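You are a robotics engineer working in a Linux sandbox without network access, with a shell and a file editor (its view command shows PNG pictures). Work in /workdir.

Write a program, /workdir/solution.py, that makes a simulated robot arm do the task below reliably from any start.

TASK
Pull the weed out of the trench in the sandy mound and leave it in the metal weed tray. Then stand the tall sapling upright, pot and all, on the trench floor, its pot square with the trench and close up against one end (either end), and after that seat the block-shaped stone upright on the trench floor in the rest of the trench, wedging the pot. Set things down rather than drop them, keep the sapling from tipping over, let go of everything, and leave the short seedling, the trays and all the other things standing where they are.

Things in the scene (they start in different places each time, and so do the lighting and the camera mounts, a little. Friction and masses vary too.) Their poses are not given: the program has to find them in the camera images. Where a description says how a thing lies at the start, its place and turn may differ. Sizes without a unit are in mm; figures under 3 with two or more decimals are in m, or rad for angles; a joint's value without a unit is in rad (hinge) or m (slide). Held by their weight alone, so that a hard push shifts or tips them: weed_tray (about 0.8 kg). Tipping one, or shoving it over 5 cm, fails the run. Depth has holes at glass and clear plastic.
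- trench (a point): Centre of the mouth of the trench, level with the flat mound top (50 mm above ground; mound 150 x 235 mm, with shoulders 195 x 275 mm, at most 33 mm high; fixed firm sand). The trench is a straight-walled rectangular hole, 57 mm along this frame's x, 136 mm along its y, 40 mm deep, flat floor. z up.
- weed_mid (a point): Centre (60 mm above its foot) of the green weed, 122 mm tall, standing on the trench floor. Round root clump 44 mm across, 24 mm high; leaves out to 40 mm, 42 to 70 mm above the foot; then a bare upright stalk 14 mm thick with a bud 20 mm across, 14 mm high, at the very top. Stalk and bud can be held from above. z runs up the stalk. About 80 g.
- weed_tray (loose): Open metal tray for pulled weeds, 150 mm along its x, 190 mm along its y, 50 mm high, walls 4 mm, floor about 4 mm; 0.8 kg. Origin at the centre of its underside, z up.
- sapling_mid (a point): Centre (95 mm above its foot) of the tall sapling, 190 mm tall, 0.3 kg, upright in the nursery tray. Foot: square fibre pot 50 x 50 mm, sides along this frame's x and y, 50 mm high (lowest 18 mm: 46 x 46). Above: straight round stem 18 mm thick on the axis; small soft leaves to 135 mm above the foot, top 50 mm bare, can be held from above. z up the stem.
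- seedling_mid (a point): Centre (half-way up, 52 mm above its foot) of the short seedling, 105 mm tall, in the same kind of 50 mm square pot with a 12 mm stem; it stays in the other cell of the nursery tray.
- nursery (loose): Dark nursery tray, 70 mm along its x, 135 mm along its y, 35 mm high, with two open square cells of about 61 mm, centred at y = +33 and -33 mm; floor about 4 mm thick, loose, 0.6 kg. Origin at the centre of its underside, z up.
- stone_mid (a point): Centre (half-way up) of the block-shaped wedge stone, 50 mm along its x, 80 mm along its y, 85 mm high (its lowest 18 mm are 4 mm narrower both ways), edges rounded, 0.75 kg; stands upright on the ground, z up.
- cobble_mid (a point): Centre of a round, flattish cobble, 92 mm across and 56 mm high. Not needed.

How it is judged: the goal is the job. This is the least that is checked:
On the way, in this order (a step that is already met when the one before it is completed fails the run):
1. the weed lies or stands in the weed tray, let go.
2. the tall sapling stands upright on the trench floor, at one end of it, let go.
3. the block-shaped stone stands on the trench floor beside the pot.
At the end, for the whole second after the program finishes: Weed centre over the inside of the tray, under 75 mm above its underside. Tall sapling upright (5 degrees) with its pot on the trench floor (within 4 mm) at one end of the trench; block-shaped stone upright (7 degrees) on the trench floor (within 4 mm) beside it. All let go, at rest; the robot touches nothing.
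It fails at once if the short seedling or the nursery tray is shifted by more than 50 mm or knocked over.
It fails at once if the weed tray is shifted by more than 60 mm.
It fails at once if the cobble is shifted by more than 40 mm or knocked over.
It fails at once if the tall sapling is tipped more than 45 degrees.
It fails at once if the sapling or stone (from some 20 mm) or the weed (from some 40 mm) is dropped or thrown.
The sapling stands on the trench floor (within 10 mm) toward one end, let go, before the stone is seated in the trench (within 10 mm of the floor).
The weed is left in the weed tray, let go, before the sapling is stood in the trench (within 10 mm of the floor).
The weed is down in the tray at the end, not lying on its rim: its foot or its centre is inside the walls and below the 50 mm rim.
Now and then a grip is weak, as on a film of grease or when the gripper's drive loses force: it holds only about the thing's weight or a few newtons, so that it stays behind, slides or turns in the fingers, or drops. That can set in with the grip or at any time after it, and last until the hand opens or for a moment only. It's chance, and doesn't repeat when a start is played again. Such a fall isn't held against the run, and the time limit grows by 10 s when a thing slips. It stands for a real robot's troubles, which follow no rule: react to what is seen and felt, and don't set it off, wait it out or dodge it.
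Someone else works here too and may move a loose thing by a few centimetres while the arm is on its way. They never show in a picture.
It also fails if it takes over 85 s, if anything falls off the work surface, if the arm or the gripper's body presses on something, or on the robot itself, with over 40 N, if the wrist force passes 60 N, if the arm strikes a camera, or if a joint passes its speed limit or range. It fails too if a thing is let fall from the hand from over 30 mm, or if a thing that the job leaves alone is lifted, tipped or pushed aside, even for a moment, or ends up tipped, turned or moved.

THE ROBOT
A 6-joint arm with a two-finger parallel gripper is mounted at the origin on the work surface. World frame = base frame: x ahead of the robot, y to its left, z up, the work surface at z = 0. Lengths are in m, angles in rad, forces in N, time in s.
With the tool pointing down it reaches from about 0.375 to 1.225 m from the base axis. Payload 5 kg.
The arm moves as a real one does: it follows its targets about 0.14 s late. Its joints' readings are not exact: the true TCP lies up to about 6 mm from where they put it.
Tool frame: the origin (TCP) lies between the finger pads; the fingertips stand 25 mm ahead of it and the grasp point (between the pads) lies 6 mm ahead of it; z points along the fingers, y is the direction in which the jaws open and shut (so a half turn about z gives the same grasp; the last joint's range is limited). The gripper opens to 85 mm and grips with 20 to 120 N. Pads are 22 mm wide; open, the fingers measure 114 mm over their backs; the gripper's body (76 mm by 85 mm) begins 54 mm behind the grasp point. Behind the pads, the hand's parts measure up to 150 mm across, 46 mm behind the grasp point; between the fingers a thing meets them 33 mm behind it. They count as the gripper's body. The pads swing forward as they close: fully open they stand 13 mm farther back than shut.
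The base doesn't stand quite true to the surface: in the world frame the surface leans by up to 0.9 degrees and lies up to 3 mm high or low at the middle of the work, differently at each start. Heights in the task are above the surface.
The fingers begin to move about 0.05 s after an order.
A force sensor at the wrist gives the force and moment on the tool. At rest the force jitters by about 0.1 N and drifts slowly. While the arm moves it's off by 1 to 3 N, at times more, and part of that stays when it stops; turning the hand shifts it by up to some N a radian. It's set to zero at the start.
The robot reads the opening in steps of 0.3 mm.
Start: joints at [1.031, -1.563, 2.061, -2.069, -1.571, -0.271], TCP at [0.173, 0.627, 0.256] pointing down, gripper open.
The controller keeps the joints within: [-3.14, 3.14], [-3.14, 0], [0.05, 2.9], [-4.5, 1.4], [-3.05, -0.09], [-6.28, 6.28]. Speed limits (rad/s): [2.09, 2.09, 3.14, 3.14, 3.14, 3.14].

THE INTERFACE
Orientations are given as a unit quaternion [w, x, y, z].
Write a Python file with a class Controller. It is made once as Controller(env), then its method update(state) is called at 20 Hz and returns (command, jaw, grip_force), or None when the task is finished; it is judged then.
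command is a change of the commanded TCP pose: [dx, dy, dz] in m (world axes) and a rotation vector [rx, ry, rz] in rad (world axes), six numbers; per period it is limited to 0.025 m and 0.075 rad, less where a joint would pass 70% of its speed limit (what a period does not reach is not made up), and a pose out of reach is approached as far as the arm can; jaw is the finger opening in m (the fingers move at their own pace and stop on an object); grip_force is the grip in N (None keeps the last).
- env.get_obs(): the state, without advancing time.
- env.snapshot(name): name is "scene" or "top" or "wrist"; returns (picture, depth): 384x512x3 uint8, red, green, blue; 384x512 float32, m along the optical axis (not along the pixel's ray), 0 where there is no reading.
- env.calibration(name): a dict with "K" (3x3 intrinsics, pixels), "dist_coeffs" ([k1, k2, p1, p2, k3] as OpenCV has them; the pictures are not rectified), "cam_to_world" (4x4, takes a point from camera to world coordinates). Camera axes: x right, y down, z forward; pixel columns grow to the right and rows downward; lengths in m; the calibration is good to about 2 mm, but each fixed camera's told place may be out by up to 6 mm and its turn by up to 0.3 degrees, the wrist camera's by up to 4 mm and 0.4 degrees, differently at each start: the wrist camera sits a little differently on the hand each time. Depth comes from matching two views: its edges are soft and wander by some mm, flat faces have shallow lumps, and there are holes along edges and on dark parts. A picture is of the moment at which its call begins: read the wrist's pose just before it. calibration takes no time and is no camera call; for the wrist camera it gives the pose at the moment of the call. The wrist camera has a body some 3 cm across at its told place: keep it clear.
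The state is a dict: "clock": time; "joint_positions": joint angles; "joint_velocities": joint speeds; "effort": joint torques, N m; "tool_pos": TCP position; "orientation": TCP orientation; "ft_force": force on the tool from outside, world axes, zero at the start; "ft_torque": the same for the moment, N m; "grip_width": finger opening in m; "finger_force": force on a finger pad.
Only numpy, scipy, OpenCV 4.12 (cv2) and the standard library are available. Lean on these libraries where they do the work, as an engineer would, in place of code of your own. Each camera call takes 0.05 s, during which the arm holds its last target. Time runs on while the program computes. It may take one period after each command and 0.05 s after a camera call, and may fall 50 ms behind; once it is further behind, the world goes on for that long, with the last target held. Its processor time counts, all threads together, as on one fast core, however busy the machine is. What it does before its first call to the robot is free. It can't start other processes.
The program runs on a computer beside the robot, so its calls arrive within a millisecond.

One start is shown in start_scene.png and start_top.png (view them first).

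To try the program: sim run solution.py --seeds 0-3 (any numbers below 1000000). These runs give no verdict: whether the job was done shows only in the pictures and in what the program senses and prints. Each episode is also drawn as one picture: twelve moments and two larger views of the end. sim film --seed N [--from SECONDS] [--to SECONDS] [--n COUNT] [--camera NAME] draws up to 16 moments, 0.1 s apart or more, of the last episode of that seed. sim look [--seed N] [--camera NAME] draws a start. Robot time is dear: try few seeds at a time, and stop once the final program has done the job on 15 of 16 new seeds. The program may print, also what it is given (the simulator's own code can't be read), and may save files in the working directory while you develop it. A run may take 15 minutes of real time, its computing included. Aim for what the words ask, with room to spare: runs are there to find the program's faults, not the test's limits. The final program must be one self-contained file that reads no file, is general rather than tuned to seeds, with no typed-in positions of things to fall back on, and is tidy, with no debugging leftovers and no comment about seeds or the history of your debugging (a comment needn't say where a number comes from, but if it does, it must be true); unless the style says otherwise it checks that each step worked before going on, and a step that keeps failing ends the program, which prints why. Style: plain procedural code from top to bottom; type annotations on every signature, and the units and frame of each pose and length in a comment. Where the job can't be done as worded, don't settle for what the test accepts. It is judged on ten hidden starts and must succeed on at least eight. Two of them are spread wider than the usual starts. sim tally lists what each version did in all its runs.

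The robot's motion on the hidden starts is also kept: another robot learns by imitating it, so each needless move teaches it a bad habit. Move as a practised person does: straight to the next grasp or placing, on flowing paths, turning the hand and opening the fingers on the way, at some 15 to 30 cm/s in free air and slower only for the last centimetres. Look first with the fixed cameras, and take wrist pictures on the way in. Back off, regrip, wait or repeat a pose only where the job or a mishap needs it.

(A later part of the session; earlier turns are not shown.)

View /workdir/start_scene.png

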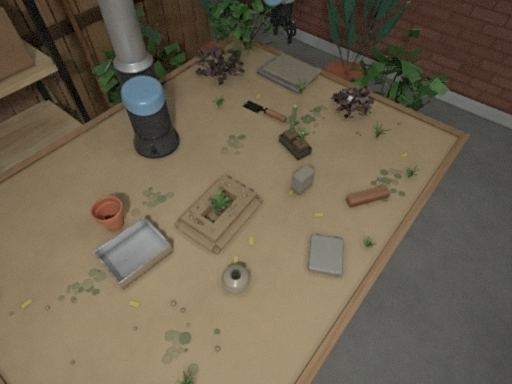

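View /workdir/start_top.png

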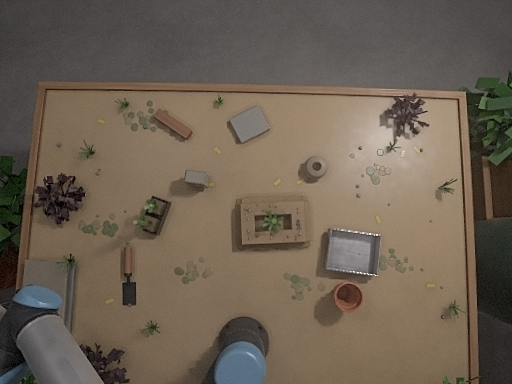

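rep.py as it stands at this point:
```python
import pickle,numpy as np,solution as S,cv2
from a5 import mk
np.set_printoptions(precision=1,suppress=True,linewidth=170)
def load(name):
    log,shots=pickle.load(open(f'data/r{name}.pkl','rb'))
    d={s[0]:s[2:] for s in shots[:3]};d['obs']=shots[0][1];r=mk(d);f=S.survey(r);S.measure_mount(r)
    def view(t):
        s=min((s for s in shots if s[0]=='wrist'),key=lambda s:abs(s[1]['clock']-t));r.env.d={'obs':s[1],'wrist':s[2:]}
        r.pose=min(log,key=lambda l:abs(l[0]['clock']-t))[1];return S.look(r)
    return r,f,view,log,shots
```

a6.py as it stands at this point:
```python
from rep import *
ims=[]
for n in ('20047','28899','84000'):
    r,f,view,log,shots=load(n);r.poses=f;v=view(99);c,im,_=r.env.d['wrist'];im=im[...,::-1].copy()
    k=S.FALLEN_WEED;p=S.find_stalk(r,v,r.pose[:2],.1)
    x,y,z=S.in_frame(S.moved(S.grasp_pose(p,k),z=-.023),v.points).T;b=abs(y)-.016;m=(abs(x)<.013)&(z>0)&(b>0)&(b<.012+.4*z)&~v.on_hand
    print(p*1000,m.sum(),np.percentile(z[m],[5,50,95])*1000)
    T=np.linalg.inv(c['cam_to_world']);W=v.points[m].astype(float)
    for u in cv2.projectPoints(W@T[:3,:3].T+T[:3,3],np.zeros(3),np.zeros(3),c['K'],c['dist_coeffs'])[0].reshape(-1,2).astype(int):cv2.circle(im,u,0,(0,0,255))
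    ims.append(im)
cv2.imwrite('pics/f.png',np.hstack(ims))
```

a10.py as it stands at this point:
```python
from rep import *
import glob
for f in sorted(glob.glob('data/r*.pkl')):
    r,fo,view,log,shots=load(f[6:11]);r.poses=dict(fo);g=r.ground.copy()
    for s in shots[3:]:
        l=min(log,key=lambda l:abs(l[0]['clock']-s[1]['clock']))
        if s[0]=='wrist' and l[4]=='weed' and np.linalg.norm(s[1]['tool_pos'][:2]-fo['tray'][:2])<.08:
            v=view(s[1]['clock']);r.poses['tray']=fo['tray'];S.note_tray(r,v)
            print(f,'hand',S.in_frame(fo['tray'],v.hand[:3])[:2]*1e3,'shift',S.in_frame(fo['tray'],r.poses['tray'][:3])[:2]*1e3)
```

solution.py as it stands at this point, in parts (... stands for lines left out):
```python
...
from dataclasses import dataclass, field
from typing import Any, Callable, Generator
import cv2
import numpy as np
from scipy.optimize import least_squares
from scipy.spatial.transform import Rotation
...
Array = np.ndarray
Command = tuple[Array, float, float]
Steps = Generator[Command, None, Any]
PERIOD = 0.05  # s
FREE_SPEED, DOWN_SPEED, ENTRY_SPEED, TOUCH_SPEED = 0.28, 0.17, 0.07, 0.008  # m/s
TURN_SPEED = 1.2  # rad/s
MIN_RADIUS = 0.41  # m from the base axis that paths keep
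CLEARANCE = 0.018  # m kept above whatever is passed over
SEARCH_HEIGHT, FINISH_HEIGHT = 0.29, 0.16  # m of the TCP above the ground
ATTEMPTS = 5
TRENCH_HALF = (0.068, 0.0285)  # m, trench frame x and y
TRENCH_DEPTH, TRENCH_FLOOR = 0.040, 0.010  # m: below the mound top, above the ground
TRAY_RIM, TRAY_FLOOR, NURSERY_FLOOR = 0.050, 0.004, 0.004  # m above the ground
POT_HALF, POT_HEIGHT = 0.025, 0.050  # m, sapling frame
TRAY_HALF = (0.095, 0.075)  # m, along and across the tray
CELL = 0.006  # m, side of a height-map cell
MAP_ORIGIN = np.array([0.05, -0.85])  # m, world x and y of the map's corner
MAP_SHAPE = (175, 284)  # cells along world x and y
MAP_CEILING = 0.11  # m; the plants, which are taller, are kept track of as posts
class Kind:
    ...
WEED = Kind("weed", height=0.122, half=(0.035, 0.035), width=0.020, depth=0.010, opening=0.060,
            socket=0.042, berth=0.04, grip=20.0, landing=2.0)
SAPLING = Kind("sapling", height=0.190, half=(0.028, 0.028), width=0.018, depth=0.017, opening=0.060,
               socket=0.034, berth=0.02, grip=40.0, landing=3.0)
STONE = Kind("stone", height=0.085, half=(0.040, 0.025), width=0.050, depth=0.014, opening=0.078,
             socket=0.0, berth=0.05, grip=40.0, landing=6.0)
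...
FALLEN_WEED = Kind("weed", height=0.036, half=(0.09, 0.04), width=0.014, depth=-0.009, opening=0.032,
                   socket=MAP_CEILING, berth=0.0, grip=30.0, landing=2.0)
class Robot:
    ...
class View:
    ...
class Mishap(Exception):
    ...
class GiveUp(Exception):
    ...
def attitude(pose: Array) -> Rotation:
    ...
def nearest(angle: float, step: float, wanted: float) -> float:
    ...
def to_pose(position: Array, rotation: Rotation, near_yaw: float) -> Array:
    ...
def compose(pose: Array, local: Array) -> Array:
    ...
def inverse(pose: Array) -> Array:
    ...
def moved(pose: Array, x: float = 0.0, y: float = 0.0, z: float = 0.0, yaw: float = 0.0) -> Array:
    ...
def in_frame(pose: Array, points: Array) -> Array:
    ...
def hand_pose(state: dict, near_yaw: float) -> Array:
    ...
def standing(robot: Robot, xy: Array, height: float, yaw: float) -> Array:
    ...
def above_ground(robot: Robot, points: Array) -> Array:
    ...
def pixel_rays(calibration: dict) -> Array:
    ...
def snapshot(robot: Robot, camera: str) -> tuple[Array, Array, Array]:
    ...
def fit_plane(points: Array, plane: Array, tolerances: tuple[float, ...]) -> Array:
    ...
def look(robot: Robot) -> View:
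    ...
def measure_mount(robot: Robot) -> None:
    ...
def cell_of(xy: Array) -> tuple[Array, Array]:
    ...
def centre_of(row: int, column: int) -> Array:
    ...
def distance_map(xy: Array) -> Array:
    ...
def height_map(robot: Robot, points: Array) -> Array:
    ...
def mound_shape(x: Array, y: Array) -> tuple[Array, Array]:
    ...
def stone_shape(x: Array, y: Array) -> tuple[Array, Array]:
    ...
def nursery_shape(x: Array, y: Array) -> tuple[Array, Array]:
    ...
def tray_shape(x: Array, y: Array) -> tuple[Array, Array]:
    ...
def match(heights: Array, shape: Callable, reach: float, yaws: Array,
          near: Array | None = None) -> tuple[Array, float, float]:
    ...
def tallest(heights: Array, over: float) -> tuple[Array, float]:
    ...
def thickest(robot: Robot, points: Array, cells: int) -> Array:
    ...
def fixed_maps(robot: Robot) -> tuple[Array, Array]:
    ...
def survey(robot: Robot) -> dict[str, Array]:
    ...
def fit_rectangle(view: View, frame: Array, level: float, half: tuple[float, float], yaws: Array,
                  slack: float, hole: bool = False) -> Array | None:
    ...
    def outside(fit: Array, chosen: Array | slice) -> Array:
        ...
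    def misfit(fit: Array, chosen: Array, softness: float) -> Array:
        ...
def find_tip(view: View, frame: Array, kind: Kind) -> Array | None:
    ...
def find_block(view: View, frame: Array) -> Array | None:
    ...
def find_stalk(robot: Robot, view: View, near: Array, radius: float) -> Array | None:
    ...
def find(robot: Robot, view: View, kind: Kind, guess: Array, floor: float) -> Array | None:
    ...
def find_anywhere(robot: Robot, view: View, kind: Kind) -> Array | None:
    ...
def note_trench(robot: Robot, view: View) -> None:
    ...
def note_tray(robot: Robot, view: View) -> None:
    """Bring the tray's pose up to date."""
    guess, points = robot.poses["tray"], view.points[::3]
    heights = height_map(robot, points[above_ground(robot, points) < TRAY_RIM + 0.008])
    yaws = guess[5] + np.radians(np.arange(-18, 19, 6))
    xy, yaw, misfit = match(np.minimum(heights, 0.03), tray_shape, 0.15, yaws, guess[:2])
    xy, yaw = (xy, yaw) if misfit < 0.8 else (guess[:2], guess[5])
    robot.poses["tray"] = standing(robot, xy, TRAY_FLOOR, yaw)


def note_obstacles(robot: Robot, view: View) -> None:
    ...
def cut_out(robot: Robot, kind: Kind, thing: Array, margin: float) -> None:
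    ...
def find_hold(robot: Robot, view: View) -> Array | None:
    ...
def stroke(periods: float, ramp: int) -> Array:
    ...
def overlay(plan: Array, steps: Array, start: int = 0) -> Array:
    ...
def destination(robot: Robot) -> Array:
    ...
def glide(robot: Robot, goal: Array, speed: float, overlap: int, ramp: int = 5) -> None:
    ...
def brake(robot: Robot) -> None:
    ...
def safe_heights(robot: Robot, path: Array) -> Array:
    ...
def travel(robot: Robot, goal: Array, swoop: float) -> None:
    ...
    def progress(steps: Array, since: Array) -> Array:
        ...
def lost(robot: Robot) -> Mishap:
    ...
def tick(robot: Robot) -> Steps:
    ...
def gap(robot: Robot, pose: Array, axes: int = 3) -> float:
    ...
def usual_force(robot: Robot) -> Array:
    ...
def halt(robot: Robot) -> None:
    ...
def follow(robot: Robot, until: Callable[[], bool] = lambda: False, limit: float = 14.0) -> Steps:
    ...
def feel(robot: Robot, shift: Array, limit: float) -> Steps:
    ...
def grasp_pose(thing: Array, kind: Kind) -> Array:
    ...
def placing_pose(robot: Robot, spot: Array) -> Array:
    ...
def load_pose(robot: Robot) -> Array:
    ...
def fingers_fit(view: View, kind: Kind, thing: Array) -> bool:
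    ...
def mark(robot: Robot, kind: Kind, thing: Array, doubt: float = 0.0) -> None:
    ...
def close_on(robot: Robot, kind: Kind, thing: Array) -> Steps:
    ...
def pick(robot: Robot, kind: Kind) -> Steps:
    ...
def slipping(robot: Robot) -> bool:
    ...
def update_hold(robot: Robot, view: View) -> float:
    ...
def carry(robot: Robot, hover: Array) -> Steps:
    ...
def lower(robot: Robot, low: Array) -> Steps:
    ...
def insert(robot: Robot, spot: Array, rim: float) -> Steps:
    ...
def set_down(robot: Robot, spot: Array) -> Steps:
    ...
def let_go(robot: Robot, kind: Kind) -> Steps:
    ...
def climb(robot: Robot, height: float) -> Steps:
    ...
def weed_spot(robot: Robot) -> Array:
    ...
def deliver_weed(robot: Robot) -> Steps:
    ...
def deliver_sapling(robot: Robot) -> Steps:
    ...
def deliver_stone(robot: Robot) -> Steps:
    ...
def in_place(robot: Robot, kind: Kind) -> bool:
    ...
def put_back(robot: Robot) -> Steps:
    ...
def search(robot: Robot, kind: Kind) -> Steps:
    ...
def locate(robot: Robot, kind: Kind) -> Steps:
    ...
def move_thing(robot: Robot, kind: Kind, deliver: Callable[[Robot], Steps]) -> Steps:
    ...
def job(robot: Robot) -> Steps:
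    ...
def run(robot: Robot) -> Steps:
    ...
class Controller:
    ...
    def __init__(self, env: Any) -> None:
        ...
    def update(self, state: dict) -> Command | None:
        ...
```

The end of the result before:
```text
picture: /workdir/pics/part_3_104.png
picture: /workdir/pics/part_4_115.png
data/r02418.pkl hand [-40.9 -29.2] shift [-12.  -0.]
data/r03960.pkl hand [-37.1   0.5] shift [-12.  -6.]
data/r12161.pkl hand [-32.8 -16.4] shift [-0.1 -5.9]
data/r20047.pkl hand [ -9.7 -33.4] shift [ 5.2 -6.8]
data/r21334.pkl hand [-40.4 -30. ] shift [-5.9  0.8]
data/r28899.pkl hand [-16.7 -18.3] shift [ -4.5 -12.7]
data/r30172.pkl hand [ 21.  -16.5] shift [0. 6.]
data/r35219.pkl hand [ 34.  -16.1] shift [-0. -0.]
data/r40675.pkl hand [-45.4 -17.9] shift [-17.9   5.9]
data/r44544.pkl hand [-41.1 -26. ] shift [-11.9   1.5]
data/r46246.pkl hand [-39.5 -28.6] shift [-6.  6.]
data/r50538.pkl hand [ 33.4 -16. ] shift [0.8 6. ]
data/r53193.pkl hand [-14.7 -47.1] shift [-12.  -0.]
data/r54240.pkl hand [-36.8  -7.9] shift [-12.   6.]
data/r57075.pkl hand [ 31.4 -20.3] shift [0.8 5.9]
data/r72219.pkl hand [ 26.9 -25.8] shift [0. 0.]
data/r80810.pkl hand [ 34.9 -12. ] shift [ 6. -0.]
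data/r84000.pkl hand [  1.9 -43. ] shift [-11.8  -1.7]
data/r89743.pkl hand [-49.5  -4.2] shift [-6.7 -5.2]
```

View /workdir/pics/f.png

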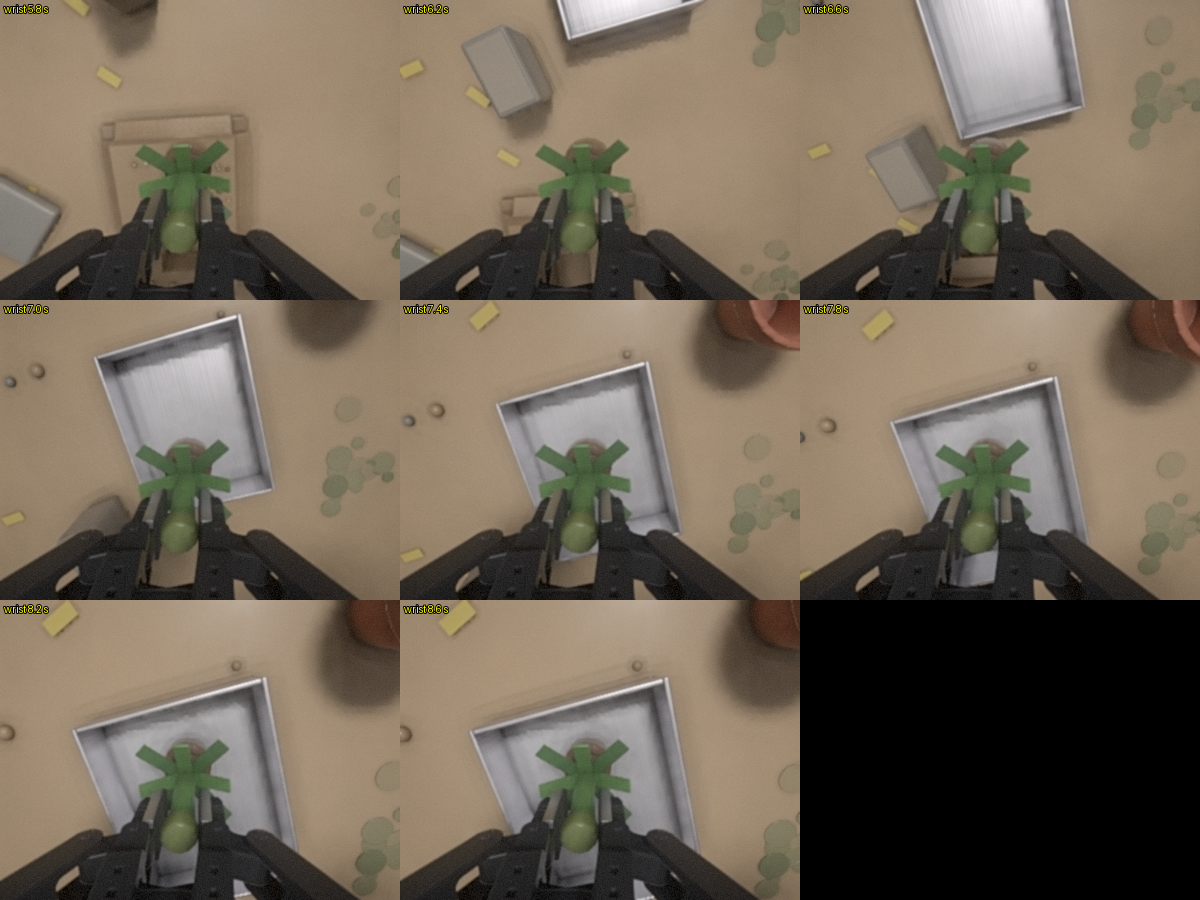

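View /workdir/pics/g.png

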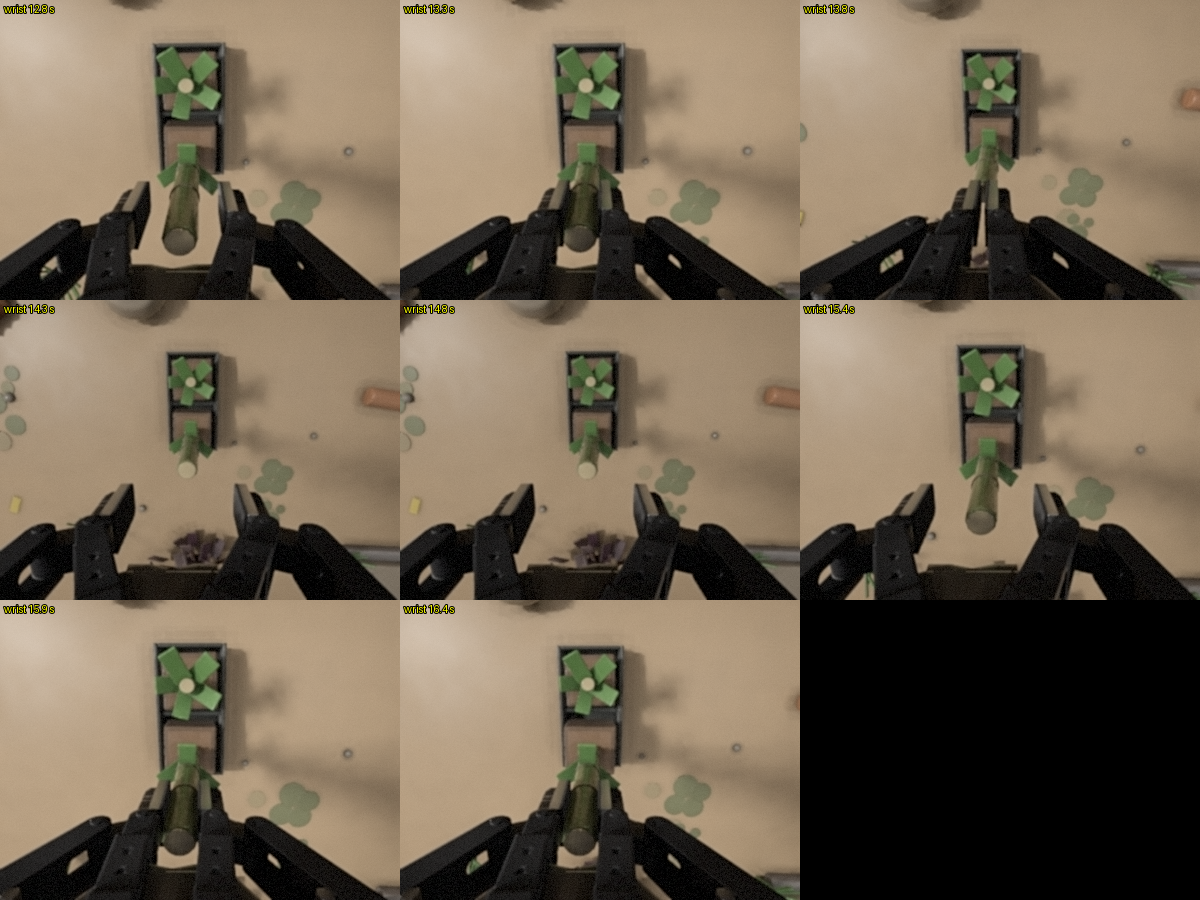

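```bash
cd /workdir; cp solution.py v10.py; cat solution.py devtail.py > dev.py; cat >> dev.py <<'E'

_nt=note_tray
def note_tray(robot,view):
    a=robot.poses['tray'].copy();_nt(robot,view);print(a,robot.poses['tray']);raise GiveUp('probe')
E
sim run dev.py --seeds 104 | tee o.txt; n=$(grep -o 'r[0-9]*.pkl' o.txt | cut -c2-6); cat > a6.py <<E
from rep import *
r,f,view,log,shots=load('$n');H0=S.fixed_maps(r)[0];v=view(99);p=v.points[::3]
H=S.height_map(r,p[S.above_ground(r,p)<.058]);m=S.match(np.minimum(H,.03),S.tray_shape,.15,f['tray'][5]+np.radians(np.arange(-18,19,6)),f['tray'][:2]);print(m[0]*1e3,m[2],r.ground*1e3)
i,j=S.cell_of(f['tray'][:2]);o=[]
for h in (H0,H):
    x=cv2.applyColorMap((np.clip(h/.06,0,1)*255).astype(np.uint8),cv2.COLORMAP_TURBO);x[h<0]=0;x[i,j]=255;x[S.cell_of(m[0])]=(0,0,255)
    o.append(cv2.resize(x[i-36:i+36,j-36:j+36],(576,576),interpolation=0))
cv2.imwrite('pics/f.png',np.hstack(o))
E
python3 a6.py
```

View /workdir/pics/f.png

```text
seed 104: ran (8.17 s, 0.12 s of it while the program computed)
  peaks (forces smoothed over 0.04 s; joint_speed as a share of its limit): {'wrist_N': 3.07, 'joint_speed': 0.27}
  printed:
    [ 0.395 -0.325 -0.001  0.007  0.011  1.571] [ 0.395 -0.367  0.003  0.009  0.016  1.571]
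    Stopped: probe
    dump data/r25350.pkl
seed 104 drawn, picture: /workdir/pics/film_59_104.png
1 run
[ 395. -367.] 0.59075433 [-15.4   8.9   4.9]
```

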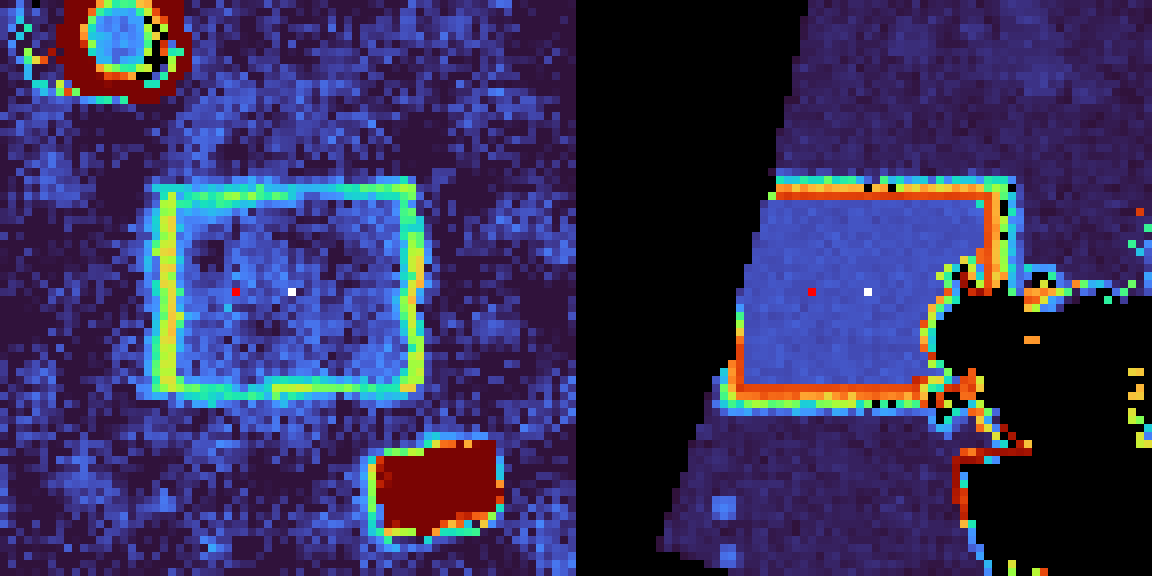

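```bash
cd /workdir; python3 - <<'E'
s=open('solution.py').read()
a='''    xy, yaw, misfit = match(np.minimum(heights, 0.03), tray_shape, 0.15, yaws, guess[:2])
'''
assert a in s
s=s.replace(a,'''    heights[(heights > 0.012) & (heights < TRAY_RIM - 0.01)] = -1  # blurred edges, neither floor nor rim
    xy, yaw, misfit = match(np.minimum(heights, 0.025), tray_shape, 0.15, yaws, guess[:2])
''')
open('solution.py','w').write(s)
E
cat > a10.py <<'E'
from rep import *
import glob,v10
om=S.match;last=[0]
def m(*a):
    o=om(*a);last[0]=o[2];return o
S.match=m
for f in sorted(glob.glob('data/r*.pkl')):
    r,fo,view,log,shots=load(f[6:11]);r.poses=dict(fo)
    for s in shots[3:]:
        l=min(log,key=lambda l:abs(l[0]['clock']-s[1]['clock']))
        if s[0]=='wrist' and l[4]=='weed' and np.linalg.norm(s[1]['tool_pos'][:2]-fo['tray'][:2])<.16:
            v=view(s[1]['clock']);o=[]
            for M,d in ((v10,(0,0)),(S,(0,0)),(S,(.03,.02)),(S,(-.03,-.02))):
                r.poses['tray']=S.moved(fo['tray'],*d);M.note_tray(r,v);o.append(np.round(S.in_frame(fo['tray'],r.poses['tray'][:3])[:2]*1e3))
            print(f[5:11],'hand',np.round(S.in_frame(fo['tray'],v.hand[:3])[:2]*1e3),'old',o[0],'new',*o[1:],round(float(last[0]),2))
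E
python3 a10.py
```

```text
r02418 hand [-41. -29.] old [-12.  -0.] new [-12.  -6.] [-12.  -6.] [-12.  -6.] 0.36
r03960 hand [-37.   1.] old [-12.  -6.] new [-12.  -6.] [-12.  -6.] [-12.  -6.] 0.36
r12161 hand [-33. -16.] old [-0. -6.] new [-0. -6.] [-0. -6.] [-0. -6.] 0.44
r20047 hand [-10. -33.] old [ 5. -7.] new [ 5. -7.] [ 5. -7.] [ 5. -7.] 0.33
r21334 hand [-40. -30.] old [-6.  1.] new [-6.  1.] [-6.  1.] [-6.  1.] 0.3
r25350 hand [ 46. -19.] old [-42.   0.] new [0. 0.] [0. 0.] [0. 0.] 0.38
r28899 hand [-17. -18.] old [ -4. -13.] new [ -4. -13.] [ -4. -13.] [ -4. -13.] 0.37
r30172 hand [ 21. -16.] old [0. 6.] new [0. 6.] [0. 6.] [0. 6.] 0.31
r35219 hand [ 34. -16.] old [-0. -0.] new [-0. -0.] [-0. -0.] [-0. -0.] 0.35
r40675 hand [-45. -18.] old [-18.   6.] new [-18.  -0.] [-18.  -0.] [-18.  -0.] 0.38
r44544 hand [-41. -26.] old [-12.   2.] new [-12.   2.] [-12.   2.] [-12.   2.] 0.34
r46246 hand [-39. -29.] old [-6.  6.] new [-6. -0.] [-6. -0.] [-6. -0.] 0.31
r50538 hand [ 33. -16.] old [1. 6.] new [1. 6.] [1. 6.] [1. 6.] 0.42
r53193 hand [-15. -47.] old [-12.  -0.] new [-12.  -0.] [-12.  -0.] [-12.  -0.] 0.32
r54240 hand [-37.  -8.] old [-12.   6.] new [-6.  6.] [-6.  6.] [-6.  6.] 0.42
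r57075 hand [ 31. -20.] old [1. 6.] new [1. 6.] [1. 6.] [1. 6.] 0.32
r72219 hand [ 27. -26.] old [0. 0.] new [0. 0.] [0. 0.] [0. 0.] 0.37
r80810 hand [ 35. -12.] old [ 6. -0.] new [12. -0.] [12. -0.] [12. -0.] 0.34
r84000 hand [  2. -43.] old [-12.  -2.] new [-12.  -2.] [-12.  -2.] [-12.  -2.] 0.37
r89743 hand [-50.  -4.] old [-7. -5.] new [-7. -5.] [-7. -5.] [-7. -5.] 0.41
```

```bash
cd /workdir; sim run solution.py --seeds 200-207 | grep -v -E "drawn|printed"
```

```text
seed 200: ran (25.83 s, 0.13 s of it while the program computed)
  peaks (forces smoothed over 0.04 s; joint_speed as a share of its limit): {'wrist_N': 12.83, 'joint_speed': 0.31}
    Done. In the trench frame the pot stands at [-41.3   0.3  -0.3] mm and the stone at [22.7  1.1  0.4] mm.
seed 201: ran (29.44 s, 0.14 s of it while the program computed)
  peaks (forces smoothed over 0.04 s; joint_speed as a share of its limit): {'wrist_N': 14.09, 'joint_speed': 0.5}
    21.6 s: the stone is not coming up with the hand
    Done. In the trench frame the pot stands at [-41.9  -0.2  -0.4] mm and the stone at [22.   0.6  0.2] mm.
seed 202: ran (26.39 s, 0.14 s of it while the program computed)
  peaks (forces smoothed over 0.04 s; joint_speed as a share of its limit): {'wrist_N': 13.56, 'joint_speed': 0.5}
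    Done. In the trench frame the pot stands at [-41.7  -0.7  -0.2] mm and the stone at [22.5 -0.6  0.4] mm.
seed 203: ran (26.98 s, 0.13 s of it while the program computed)
  peaks (forces smoothed over 0.04 s; joint_speed as a share of its limit): {'wrist_N': 11.52, 'joint_speed': 0.3}; upsets: ['wedge_stone was moved 23 mm at 19.3 s']
    Done. In the trench frame the pot stands at [-42.1   0.1  -0.3] mm and the stone at [21.9  1.2  0.3] mm.
seed 204: ran (27.32 s, 0.12 s of it while the program computed)
  peaks (forces smoothed over 0.04 s; joint_speed as a share of its limit): {'wrist_N': 17.41, 'joint_speed': 0.32}
    Done. In the trench frame the pot stands at [-42.   -1.1  -0.5] mm and the stone at [21.9 -0.7  0.2] mm.
seed 205: ran (28.37 s, 0.12 s of it while the program computed)
  peaks (forces smoothed over 0.04 s; joint_speed as a share of its limit): {'wrist_N': 11.25, 'joint_speed': 0.53}; upsets: ['wedge_stone was moved 21 mm at 20.4 s']
    Done. In the trench frame the pot stands at [-42.3  -0.1  -0.5] mm and the stone at [22.1  0.8  0.5] mm.
seed 206: ran (26.02 s, 0.12 s of it while the program computed)
  peaks (forces smoothed over 0.04 s; joint_speed as a share of its limit): {'wrist_N': 10.93, 'joint_speed': 0.4}; upsets: ['wedge_stone was moved 22 mm at 18.5 s']
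    Done. In the trench frame the pot stands at [-41.5  -0.9  -0.1] mm and the stone at [22.4 -1.4  0.6] mm.
seed 207: ran (27.12 s, 0.12 s of it while the program computed)
  peaks (forces smoothed over 0.04 s; joint_speed as a share of its limit): {'wrist_N': 12.91, 'joint_speed': 0.3}; upsets: ['wedge_stone was moved 16 mm at 10.7 s']
    Done. In the trench frame the pot stands at [-40.8  -0.6  -0.1] mm and the stone at [22.3 -0.7  0.3] mm.
8 run
```

```bash
cd /workdir; sim run solution.py --seeds 208-215 | grep -v -E "drawn|printed"; python3 - <<'E'
import cv2,glob,numpy as np
t=[]
for k in range(200,216):
    im=cv2.imread(sorted(glob.glob(f'pics/film_*_{k}.png'))[-1])
    x=np.hstack([cv2.resize(im[450:675,900:1200][20:200,30:270],(400,300)),cv2.resize(im[675:,150:430],(187,300)),cv2.resize(im[760:1060,700:1100],(400,300))])
    cv2.putText(x,str(k),(5,22),0,.7,(0,255,255),2);t.append(x)
for g in (0,1):cv2.imwrite(f'pics/end{g}.png',np.vstack([np.hstack(t[i:i+2]) for i in range(8*g,8*g+8,2)]))
E
sim tally | tail -3; grep -n -i -E "print\(|seed|debug" solution.py
```

View /workdir/pics/end0.png

View /workdir/pics/end1.png

```text
seed 208: ran (26.82 s, 0.12 s of it while the program computed)
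  peaks (forces smoothed over 0.04 s; joint_speed as a share of its limit): {'wrist_N': 12.07, 'joint_speed': 0.33}
    Done. In the trench frame the pot stands at [-41.5  -0.6  -0.6] mm and the stone at [22.1 -1.1 -0.2] mm.
seed 209: ran (26.22 s, 0.12 s of it while the program computed)
  peaks (forces smoothed over 0.04 s; joint_speed as a share of its limit): {'wrist_N': 11.83, 'joint_speed': 0.47}
    Done. In the trench frame the pot stands at [-41.7  -0.1  -0.4] mm and the stone at [22.   0.8  0.2] mm.
seed 210: ran (27.78 s, 0.13 s of it while the program computed)
  peaks (forces smoothed over 0.04 s; joint_speed as a share of its limit): {'wrist_N': 11.99, 'joint_speed': 0.53}; upsets: ['wedge_stone was moved 23 mm at 11.3 s']
    12.1 s: the sapling is not coming up with the hand
    Done. In the trench frame the pot stands at [-42.1  -0.2  -0.1] mm and the stone at [21.9  1.   0.1] mm.
seed 211: ran (26.67 s, 0.12 s of it while the program computed)
  peaks (forces smoothed over 0.04 s; joint_speed as a share of its limit): {'wrist_N': 12.64, 'joint_speed': 0.35}; upsets: ['wedge_stone was moved 22 mm at 18.4 s']
    Done. In the trench frame the pot stands at [-41.6   0.1  -0.9] mm and the stone at [22.4  1.  -0.3] mm.
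seed 212: ran (26.07 s, 0.12 s of it while the program computed)
  peaks (forces smoothed over 0.04 s; joint_speed as a share of its limit): {'wrist_N': 14.23, 'joint_speed': 0.34}
    Done. In the trench frame the pot stands at [-41.5   0.1  -0.7] mm and the stone at [22.4  1.2  0.6] mm.
seed 213: ran (24.82 s, 0.12 s of it while the program computed)
  peaks (forces smoothed over 0.04 s; joint_speed as a share of its limit): {'wrist_N': 14.32, 'joint_speed': 0.34}
    Done. In the trench frame the pot stands at [-41.2   0.1  -0.2] mm and the stone at [22.9  0.6  0.4] mm.
seed 214: ran (26.27 s, 0.12 s of it while the program computed)
  peaks (forces smoothed over 0.04 s; joint_speed as a share of its limit): {'wrist_N': 14.51, 'joint_speed': 0.39}; upsets: ['wedge_stone was moved 24 mm at 5.5 s']
    Done. In the trench frame the pot stands at [-41.6  -0.3  -0.8] mm and the stone at [22.3  0.4  0.2] mm.
seed 215: ran (26.92 s, 0.12 s of it while the program computed)
  peaks (forces smoothed over 0.04 s; joint_speed as a share of its limit): {'wrist_N': 15.8, 'joint_speed': 0.34}; upsets: ['wedge_stone was moved 25 mm at 4.1 s']
    Done. In the trench frame the pot stands at [-41.8  -0.7  -0.6] mm and the stone at [22.5 -0.3  0.3] mm.
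8 run
version 10, solution.py: 16 runs, on seeds 100-115; peak wrist force 23 N, highest fall 0 mm, largest shift of a thing to be left alone 0 mm
version 11, dev.py: 1 runs, on seeds 104; peak wrist force 3 N, highest fall 0 mm, largest shift of a thing to be left alone 0 mm
version 12, solution.py as it stands: 16 runs, on seeds 200-215; peak wrist force 17 N, highest fall 0 mm, largest shift of a thing to be left alone 0 mm
1052:            print(f"{robot.state['clock']:.1f} s: the {kind.name} has not come to rest where it should")
1055:            print(f"{robot.state['clock']:.1f} s: {mishap}")
1081:    print(f"Done. In the trench frame the pot stands at {pot.round(1)} mm and the stone at {stone.round(1)} mm.")
1089:        print(f"Stopped: {reason}")
```

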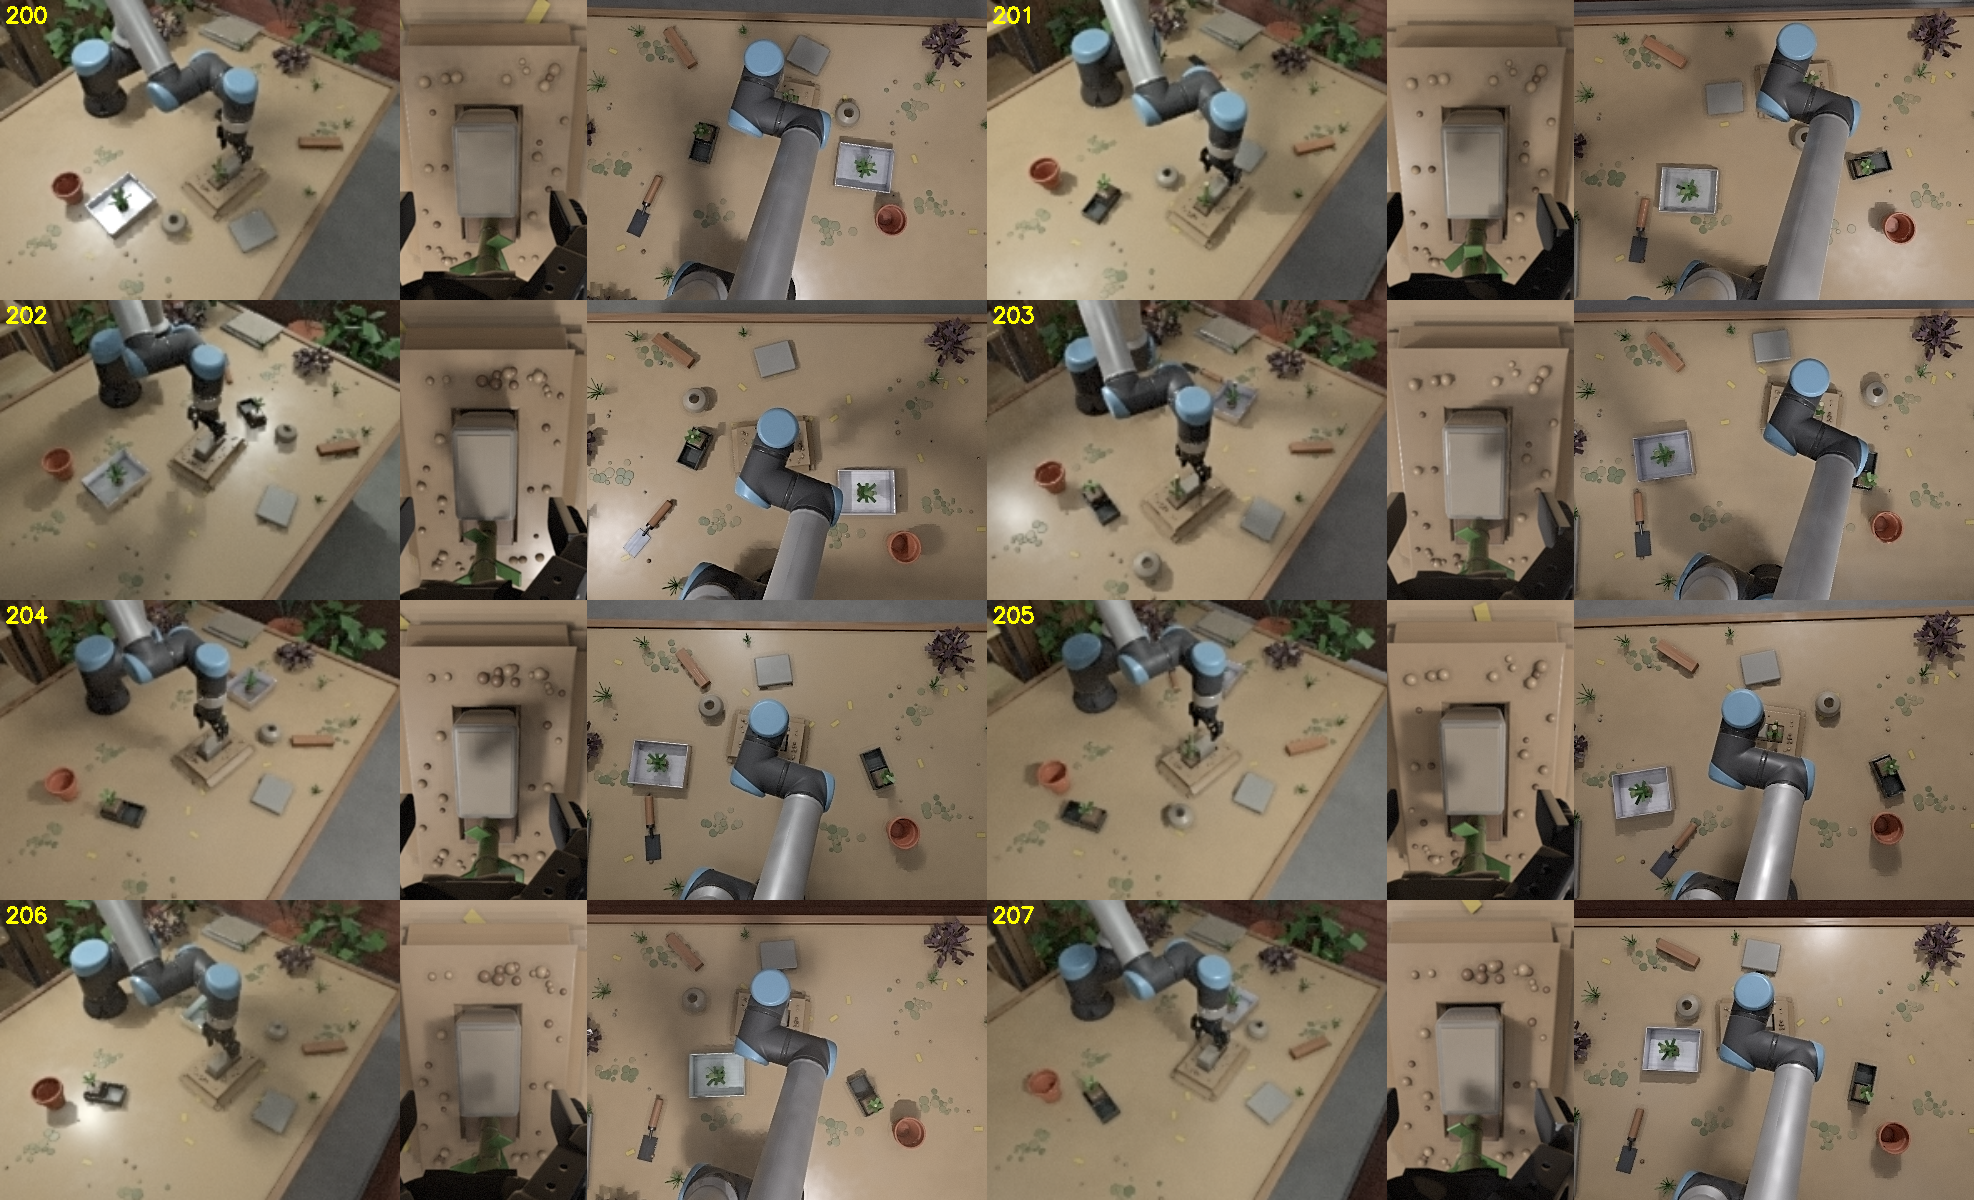

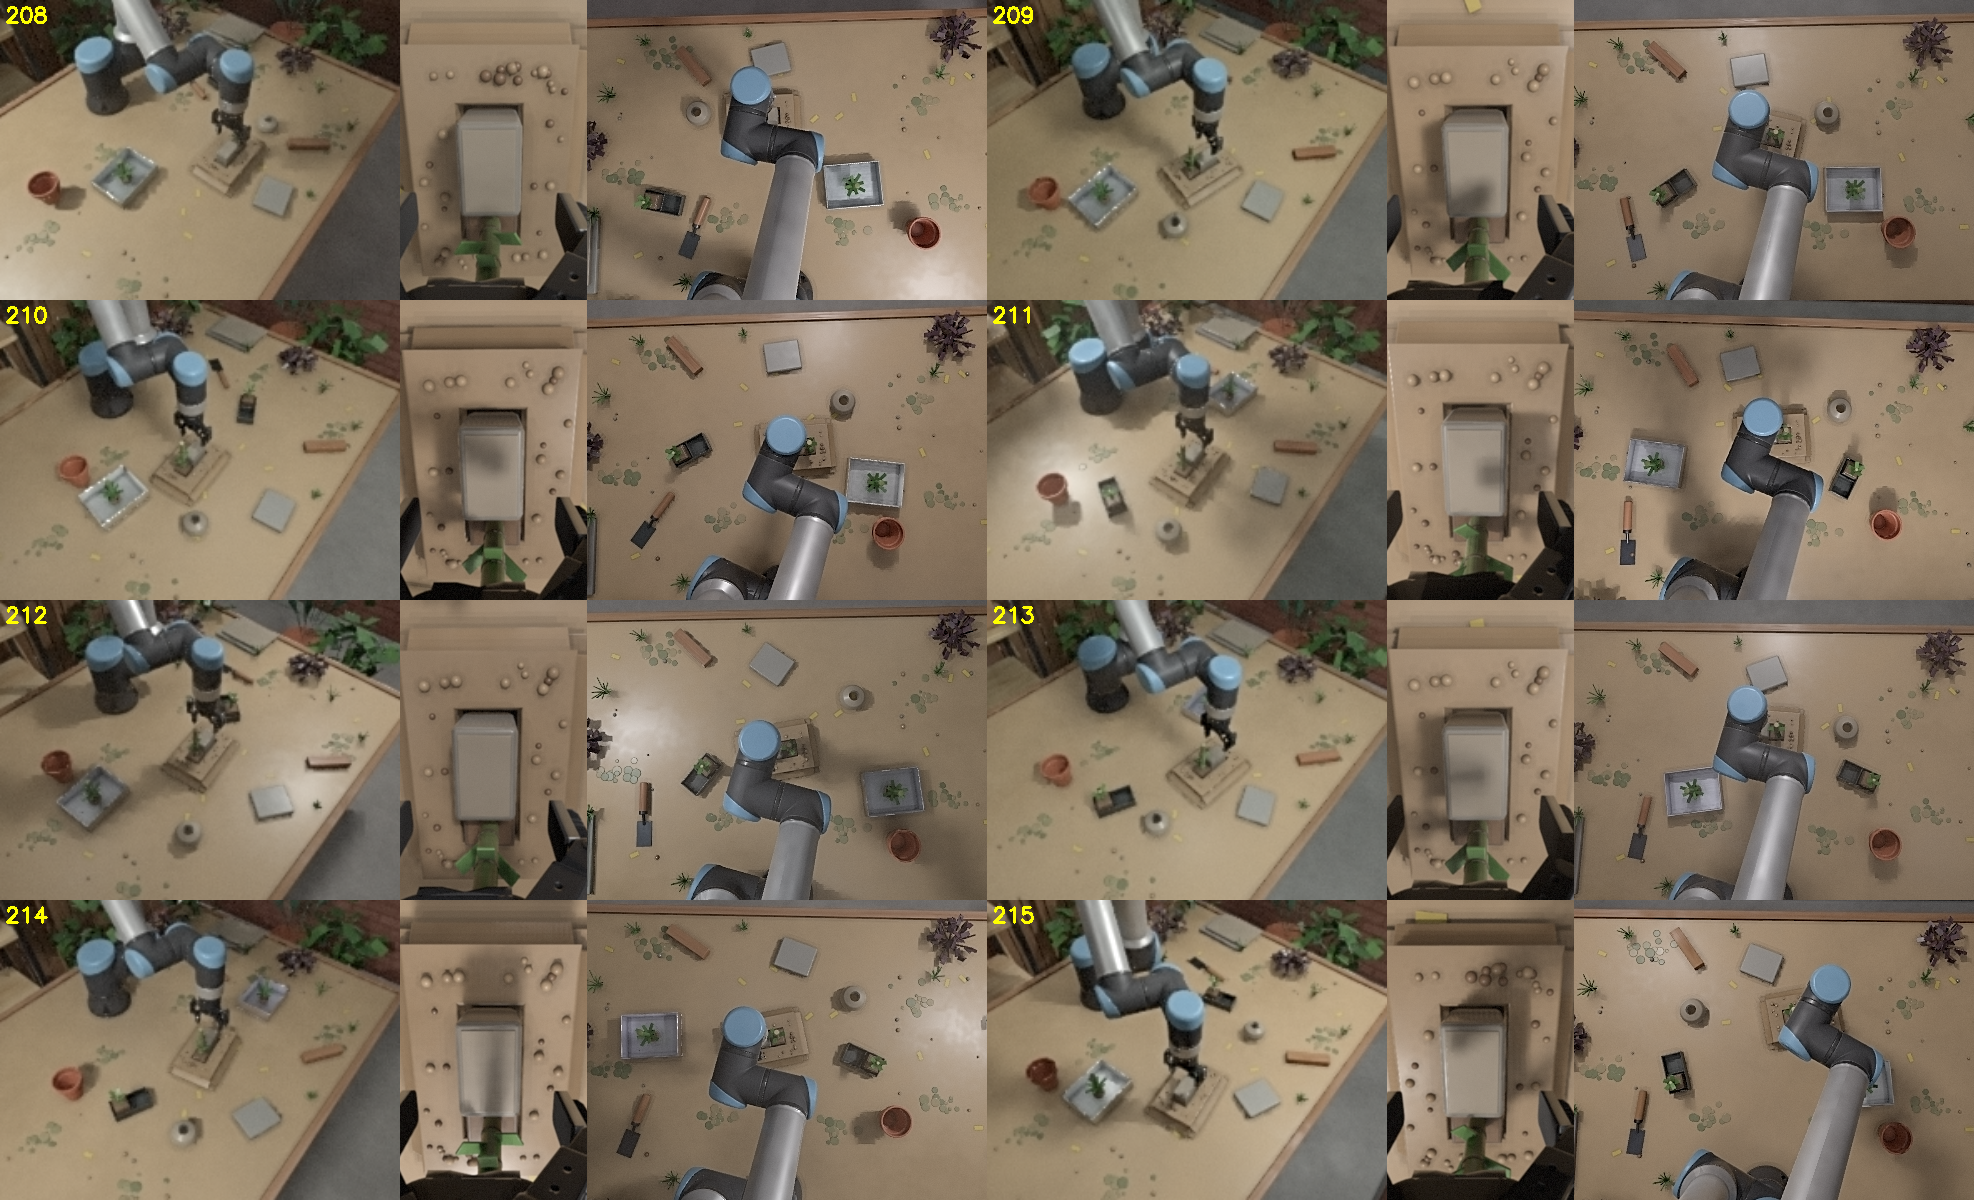

